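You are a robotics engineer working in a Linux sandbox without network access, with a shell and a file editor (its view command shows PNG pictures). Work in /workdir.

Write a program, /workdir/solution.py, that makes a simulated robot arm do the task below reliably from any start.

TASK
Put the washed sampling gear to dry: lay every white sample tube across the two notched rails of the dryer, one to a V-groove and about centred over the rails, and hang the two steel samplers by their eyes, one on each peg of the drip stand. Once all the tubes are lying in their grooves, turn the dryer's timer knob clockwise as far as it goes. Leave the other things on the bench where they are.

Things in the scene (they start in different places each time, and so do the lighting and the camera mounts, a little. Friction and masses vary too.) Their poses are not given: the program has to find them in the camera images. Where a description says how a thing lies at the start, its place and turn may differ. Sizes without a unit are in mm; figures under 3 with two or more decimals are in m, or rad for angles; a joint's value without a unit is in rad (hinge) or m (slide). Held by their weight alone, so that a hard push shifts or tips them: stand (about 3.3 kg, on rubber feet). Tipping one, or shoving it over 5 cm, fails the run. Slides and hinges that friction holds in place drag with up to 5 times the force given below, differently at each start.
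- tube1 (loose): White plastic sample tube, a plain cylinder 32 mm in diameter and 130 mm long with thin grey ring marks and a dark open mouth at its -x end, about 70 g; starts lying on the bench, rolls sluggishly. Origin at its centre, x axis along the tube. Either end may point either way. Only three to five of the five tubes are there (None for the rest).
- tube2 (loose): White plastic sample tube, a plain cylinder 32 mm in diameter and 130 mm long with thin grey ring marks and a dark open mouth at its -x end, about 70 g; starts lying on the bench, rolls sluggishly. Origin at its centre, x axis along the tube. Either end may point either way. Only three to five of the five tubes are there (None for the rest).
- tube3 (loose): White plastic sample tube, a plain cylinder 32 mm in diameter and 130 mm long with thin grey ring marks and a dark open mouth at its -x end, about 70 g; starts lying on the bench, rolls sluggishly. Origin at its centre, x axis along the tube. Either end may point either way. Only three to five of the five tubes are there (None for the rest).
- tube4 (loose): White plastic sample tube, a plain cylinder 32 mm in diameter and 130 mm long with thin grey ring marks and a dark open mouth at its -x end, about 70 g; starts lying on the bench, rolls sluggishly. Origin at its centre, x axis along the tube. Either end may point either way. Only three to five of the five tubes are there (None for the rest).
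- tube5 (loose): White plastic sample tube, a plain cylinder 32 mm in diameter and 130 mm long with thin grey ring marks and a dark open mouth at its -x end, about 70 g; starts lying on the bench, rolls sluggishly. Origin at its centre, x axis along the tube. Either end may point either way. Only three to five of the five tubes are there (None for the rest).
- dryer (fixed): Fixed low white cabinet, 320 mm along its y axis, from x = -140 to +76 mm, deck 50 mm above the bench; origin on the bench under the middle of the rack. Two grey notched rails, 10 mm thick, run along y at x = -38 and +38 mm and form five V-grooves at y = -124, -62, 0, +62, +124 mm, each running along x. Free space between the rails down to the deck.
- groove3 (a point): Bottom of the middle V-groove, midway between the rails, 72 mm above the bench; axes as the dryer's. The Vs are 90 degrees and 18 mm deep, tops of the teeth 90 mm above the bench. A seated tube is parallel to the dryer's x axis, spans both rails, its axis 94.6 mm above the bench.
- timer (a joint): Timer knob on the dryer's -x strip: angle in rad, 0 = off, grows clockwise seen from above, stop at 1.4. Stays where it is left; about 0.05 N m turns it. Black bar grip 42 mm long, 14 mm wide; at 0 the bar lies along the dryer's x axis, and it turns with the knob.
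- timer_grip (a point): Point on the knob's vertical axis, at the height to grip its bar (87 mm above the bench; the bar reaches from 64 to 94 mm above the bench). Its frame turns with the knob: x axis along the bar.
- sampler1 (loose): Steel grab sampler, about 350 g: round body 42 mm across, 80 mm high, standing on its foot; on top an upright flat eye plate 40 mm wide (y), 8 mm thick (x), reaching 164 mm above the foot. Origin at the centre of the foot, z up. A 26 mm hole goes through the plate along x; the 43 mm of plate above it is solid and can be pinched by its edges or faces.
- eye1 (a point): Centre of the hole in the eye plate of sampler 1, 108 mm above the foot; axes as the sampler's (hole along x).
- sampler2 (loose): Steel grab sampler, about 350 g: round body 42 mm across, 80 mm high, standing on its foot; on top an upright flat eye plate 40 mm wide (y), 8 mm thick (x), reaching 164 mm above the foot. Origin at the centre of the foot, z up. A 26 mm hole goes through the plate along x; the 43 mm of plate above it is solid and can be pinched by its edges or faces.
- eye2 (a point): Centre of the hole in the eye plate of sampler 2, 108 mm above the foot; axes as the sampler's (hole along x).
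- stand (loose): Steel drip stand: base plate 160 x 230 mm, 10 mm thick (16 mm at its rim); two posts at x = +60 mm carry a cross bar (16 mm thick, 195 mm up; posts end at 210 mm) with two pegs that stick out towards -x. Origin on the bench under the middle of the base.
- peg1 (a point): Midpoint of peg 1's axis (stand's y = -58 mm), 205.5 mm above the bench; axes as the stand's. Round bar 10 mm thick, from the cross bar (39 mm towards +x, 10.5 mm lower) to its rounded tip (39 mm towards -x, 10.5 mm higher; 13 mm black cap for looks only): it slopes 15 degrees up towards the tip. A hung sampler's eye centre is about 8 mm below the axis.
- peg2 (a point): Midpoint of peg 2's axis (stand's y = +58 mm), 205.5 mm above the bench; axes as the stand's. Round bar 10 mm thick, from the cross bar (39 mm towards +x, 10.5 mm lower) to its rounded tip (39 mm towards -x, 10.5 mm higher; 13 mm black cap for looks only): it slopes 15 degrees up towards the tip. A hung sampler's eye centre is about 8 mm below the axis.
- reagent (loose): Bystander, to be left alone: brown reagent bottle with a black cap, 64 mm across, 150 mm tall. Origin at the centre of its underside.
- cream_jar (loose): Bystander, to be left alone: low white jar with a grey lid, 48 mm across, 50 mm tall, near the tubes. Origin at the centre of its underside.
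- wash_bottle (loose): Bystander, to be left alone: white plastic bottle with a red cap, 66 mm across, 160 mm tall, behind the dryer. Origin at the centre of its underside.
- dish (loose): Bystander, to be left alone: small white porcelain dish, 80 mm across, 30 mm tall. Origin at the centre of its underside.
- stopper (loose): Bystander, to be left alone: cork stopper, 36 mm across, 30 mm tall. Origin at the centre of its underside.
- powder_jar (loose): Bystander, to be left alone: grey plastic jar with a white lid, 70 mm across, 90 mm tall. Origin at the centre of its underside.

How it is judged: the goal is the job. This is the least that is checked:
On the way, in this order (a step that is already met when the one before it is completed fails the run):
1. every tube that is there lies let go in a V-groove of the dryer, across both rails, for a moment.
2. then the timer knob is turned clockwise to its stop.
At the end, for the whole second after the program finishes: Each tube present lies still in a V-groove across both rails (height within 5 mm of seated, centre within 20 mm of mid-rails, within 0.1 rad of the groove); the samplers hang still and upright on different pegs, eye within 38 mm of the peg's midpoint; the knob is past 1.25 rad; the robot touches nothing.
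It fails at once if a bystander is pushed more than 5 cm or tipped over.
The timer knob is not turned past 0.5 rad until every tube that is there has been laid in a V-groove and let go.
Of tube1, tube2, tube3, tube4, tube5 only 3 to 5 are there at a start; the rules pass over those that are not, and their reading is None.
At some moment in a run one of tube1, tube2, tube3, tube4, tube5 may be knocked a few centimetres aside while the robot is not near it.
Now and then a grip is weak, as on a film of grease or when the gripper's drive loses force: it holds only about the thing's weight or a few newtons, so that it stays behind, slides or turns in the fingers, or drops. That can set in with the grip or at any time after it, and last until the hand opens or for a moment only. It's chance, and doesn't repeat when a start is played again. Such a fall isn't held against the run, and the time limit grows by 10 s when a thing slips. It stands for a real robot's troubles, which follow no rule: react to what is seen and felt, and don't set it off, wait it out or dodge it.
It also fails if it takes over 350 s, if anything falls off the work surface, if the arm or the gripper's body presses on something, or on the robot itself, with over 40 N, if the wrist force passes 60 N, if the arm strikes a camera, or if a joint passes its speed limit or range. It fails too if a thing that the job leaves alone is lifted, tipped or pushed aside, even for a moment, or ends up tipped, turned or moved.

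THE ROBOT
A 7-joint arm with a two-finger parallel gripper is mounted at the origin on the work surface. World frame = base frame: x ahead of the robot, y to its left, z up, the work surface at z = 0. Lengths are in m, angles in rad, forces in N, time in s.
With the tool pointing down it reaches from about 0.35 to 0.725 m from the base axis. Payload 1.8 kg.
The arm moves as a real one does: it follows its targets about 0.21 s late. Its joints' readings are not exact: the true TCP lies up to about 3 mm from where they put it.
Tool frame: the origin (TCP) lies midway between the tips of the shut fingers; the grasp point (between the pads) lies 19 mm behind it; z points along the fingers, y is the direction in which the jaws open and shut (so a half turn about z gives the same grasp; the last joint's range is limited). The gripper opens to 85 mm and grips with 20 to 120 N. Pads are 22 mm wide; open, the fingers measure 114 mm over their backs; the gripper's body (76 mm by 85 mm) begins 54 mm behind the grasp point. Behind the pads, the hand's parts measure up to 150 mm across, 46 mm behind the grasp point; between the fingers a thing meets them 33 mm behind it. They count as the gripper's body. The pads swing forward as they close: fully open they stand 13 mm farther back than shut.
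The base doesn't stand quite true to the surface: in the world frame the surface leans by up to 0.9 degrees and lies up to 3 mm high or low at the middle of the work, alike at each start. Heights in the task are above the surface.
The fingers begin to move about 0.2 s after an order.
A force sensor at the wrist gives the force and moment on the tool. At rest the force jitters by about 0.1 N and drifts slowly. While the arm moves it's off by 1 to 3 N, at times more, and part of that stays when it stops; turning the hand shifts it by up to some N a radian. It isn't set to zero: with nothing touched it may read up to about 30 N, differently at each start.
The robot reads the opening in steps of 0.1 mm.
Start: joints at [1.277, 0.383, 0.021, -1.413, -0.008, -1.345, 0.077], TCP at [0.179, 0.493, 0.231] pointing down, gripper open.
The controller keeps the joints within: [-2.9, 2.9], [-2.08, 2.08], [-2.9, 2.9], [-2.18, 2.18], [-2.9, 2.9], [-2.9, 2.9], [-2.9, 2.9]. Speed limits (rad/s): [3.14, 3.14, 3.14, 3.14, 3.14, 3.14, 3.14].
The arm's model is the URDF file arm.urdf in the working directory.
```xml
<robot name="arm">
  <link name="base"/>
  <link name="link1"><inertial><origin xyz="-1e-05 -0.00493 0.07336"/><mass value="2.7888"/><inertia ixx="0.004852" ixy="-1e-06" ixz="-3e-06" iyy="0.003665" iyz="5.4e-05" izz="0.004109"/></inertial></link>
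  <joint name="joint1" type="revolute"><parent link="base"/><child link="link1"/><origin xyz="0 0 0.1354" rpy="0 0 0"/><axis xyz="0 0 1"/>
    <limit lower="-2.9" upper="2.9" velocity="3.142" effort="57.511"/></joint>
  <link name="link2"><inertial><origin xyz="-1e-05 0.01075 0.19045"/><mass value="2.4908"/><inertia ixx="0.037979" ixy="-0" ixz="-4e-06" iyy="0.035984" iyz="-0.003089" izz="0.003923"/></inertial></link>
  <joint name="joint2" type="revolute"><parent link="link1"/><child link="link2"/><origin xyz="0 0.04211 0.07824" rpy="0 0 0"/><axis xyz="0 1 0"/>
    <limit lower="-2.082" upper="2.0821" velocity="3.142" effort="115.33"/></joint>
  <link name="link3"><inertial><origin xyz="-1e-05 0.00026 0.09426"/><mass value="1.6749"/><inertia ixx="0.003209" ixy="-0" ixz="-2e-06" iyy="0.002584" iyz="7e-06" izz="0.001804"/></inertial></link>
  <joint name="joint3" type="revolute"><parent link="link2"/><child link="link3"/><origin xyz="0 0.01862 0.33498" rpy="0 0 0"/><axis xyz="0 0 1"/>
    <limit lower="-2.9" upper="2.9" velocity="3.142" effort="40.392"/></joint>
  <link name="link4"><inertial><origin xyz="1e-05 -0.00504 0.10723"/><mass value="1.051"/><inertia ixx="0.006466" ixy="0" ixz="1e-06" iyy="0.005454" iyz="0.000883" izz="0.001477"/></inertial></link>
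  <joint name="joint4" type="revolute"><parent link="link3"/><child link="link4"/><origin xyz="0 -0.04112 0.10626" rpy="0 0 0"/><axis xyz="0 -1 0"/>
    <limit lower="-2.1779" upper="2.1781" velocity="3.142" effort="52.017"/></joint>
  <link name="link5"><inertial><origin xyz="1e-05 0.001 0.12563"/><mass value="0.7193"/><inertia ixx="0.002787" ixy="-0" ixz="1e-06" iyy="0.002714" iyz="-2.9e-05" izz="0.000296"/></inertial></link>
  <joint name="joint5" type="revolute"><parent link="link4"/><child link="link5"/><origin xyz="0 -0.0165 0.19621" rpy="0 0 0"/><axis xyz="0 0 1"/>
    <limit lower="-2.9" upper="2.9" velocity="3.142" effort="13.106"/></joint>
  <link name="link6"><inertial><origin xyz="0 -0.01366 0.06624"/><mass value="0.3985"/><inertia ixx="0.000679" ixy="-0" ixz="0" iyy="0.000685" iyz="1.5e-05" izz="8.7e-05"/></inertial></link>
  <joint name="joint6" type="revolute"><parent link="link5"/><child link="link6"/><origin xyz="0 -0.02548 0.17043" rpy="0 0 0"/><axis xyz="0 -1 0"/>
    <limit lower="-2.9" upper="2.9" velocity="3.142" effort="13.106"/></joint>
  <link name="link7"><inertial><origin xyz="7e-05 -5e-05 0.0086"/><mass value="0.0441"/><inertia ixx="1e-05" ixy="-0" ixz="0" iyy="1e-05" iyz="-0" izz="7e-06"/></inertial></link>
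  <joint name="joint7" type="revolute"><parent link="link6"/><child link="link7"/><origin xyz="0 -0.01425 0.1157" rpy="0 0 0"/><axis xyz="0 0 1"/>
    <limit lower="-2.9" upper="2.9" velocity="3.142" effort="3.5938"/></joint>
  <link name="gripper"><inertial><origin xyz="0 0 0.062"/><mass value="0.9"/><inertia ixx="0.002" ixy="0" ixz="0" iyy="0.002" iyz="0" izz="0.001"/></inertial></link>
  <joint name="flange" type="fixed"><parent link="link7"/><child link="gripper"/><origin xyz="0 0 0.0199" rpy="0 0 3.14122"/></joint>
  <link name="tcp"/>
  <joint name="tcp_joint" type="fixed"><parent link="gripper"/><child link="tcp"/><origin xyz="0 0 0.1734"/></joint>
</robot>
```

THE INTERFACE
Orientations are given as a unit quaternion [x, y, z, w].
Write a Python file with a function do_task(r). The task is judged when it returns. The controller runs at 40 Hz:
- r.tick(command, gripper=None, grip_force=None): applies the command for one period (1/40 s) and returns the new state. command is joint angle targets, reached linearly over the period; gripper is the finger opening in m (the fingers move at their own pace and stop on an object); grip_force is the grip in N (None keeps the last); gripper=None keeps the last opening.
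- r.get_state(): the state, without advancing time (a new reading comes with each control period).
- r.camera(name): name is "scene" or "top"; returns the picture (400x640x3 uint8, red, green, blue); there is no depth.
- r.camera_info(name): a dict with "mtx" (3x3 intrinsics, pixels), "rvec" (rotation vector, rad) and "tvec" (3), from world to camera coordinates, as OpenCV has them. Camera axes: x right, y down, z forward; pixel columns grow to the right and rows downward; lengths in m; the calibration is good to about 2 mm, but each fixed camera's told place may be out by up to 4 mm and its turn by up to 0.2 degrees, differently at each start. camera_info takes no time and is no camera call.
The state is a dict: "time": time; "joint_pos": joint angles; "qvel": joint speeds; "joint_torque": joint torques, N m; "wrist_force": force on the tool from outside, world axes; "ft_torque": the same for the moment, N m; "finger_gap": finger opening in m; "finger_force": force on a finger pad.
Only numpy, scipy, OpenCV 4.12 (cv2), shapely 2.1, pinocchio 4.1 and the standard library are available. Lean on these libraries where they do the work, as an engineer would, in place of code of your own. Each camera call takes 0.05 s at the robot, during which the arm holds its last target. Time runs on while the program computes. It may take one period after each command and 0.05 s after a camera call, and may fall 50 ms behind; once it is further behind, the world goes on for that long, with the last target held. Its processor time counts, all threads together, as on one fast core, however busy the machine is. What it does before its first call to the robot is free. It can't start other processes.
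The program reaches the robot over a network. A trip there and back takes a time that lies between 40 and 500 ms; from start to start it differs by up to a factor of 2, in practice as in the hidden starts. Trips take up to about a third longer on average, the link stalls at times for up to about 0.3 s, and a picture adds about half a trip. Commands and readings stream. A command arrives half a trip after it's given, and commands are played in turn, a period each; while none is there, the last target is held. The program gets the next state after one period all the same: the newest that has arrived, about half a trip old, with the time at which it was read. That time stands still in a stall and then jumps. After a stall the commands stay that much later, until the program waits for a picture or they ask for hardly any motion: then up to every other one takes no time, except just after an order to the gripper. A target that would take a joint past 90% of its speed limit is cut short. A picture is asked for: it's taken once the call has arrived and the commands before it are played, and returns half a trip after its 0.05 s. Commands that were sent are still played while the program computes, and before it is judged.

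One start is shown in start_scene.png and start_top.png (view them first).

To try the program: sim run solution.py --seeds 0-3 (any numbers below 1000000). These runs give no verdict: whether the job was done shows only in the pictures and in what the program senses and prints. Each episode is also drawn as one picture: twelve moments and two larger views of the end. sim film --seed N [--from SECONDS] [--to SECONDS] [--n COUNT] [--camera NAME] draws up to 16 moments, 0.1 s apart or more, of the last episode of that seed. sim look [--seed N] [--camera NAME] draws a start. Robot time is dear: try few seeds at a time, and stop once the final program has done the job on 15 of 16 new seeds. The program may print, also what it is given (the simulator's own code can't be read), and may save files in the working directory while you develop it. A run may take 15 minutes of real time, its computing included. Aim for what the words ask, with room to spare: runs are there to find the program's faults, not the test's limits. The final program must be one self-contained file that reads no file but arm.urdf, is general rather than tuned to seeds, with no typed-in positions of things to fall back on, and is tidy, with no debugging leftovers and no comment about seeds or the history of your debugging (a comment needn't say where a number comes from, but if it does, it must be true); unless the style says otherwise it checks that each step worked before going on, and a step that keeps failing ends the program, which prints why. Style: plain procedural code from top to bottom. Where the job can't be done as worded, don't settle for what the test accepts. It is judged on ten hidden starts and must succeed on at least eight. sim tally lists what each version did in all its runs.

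View /workdir/start_scene.png

View /workdir/start_top.png

```bash
cd /workdir; ls -la; sim --help; sim run --help; sim look --help; sim film --help; nproc; python3 -V
```

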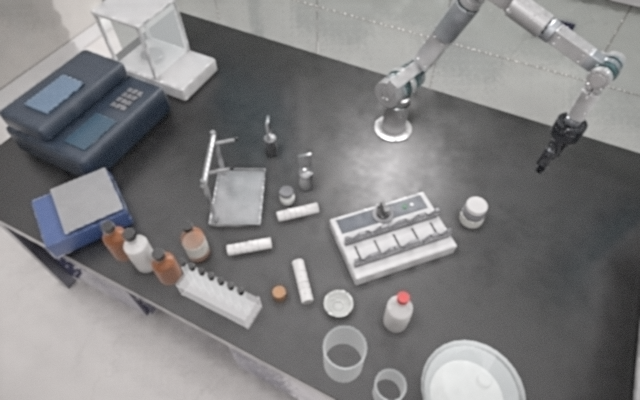

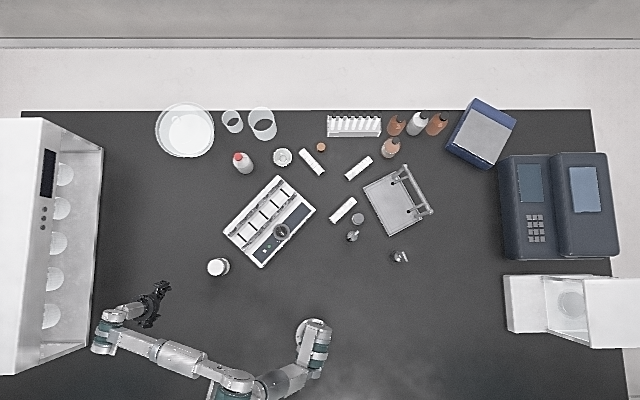

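```text
total 696
drwxr-xr-x  3 agent agent   4096 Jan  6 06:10 .
drwxr-xr-x 23 root  root    4096 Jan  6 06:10 ..
-rw-r--r--  1 agent agent   3451 Jan  1  1970 arm.urdf
drwxr-xr-x  2 agent agent   4096 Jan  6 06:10 pics
-rw-r--r--  1 agent agent 333141 Jan  1  1970 start_scene.png
-rw-r--r--  1 agent agent 358509 Jan  1  1970 start_top.png
usage: sim [-h] {run,look,film,tally} ...

positional arguments:
  {run,look,film,tally}

options:
  -h, --help            show this help message and exit
usage: sim run [-h] [--seeds SEEDS] [--film] program

positional arguments:
  program

options:
  -h, --help     show this help message and exit
  --seeds SEEDS
  --film
usage: sim look [-h] [--seed SEED] [--camera CAMERA]

options:
  -h, --help       show this help message and exit
  --seed SEED
  --camera CAMERA
usage: sim film [-h] [--seed SEED] [--from START] [--to STOP] [--n N]
                [--camera CAMERA]

options:
  -h, --help       show this help message and exit
  --seed SEED
  --from START
  --to STOP
  --n N
  --camera CAMERA
4
Python 3.13.15
```

```bash
cd /workdir; ls pics; for s in 0 1 2; do sim look --seed $s; done; sim look --seed 0 --camera top; ls pics; sim tally; python3 -c "import cv2,pinocchio,scipy,shapely;print('ok')"; pip list 2>/dev/null
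```

```text
picture: /workdir/pics/look_1.png
picture: /workdir/pics/look_2.png
picture: /workdir/pics/look_3.png
picture: /workdir/pics/look_4.png
look_1.png
look_2.png
look_3.png
look_4.png
no runs yet
ok
```

View /workdir/pics/look_1.png

View /workdir/pics/look_2.png

View /workdir/pics/look_4.png

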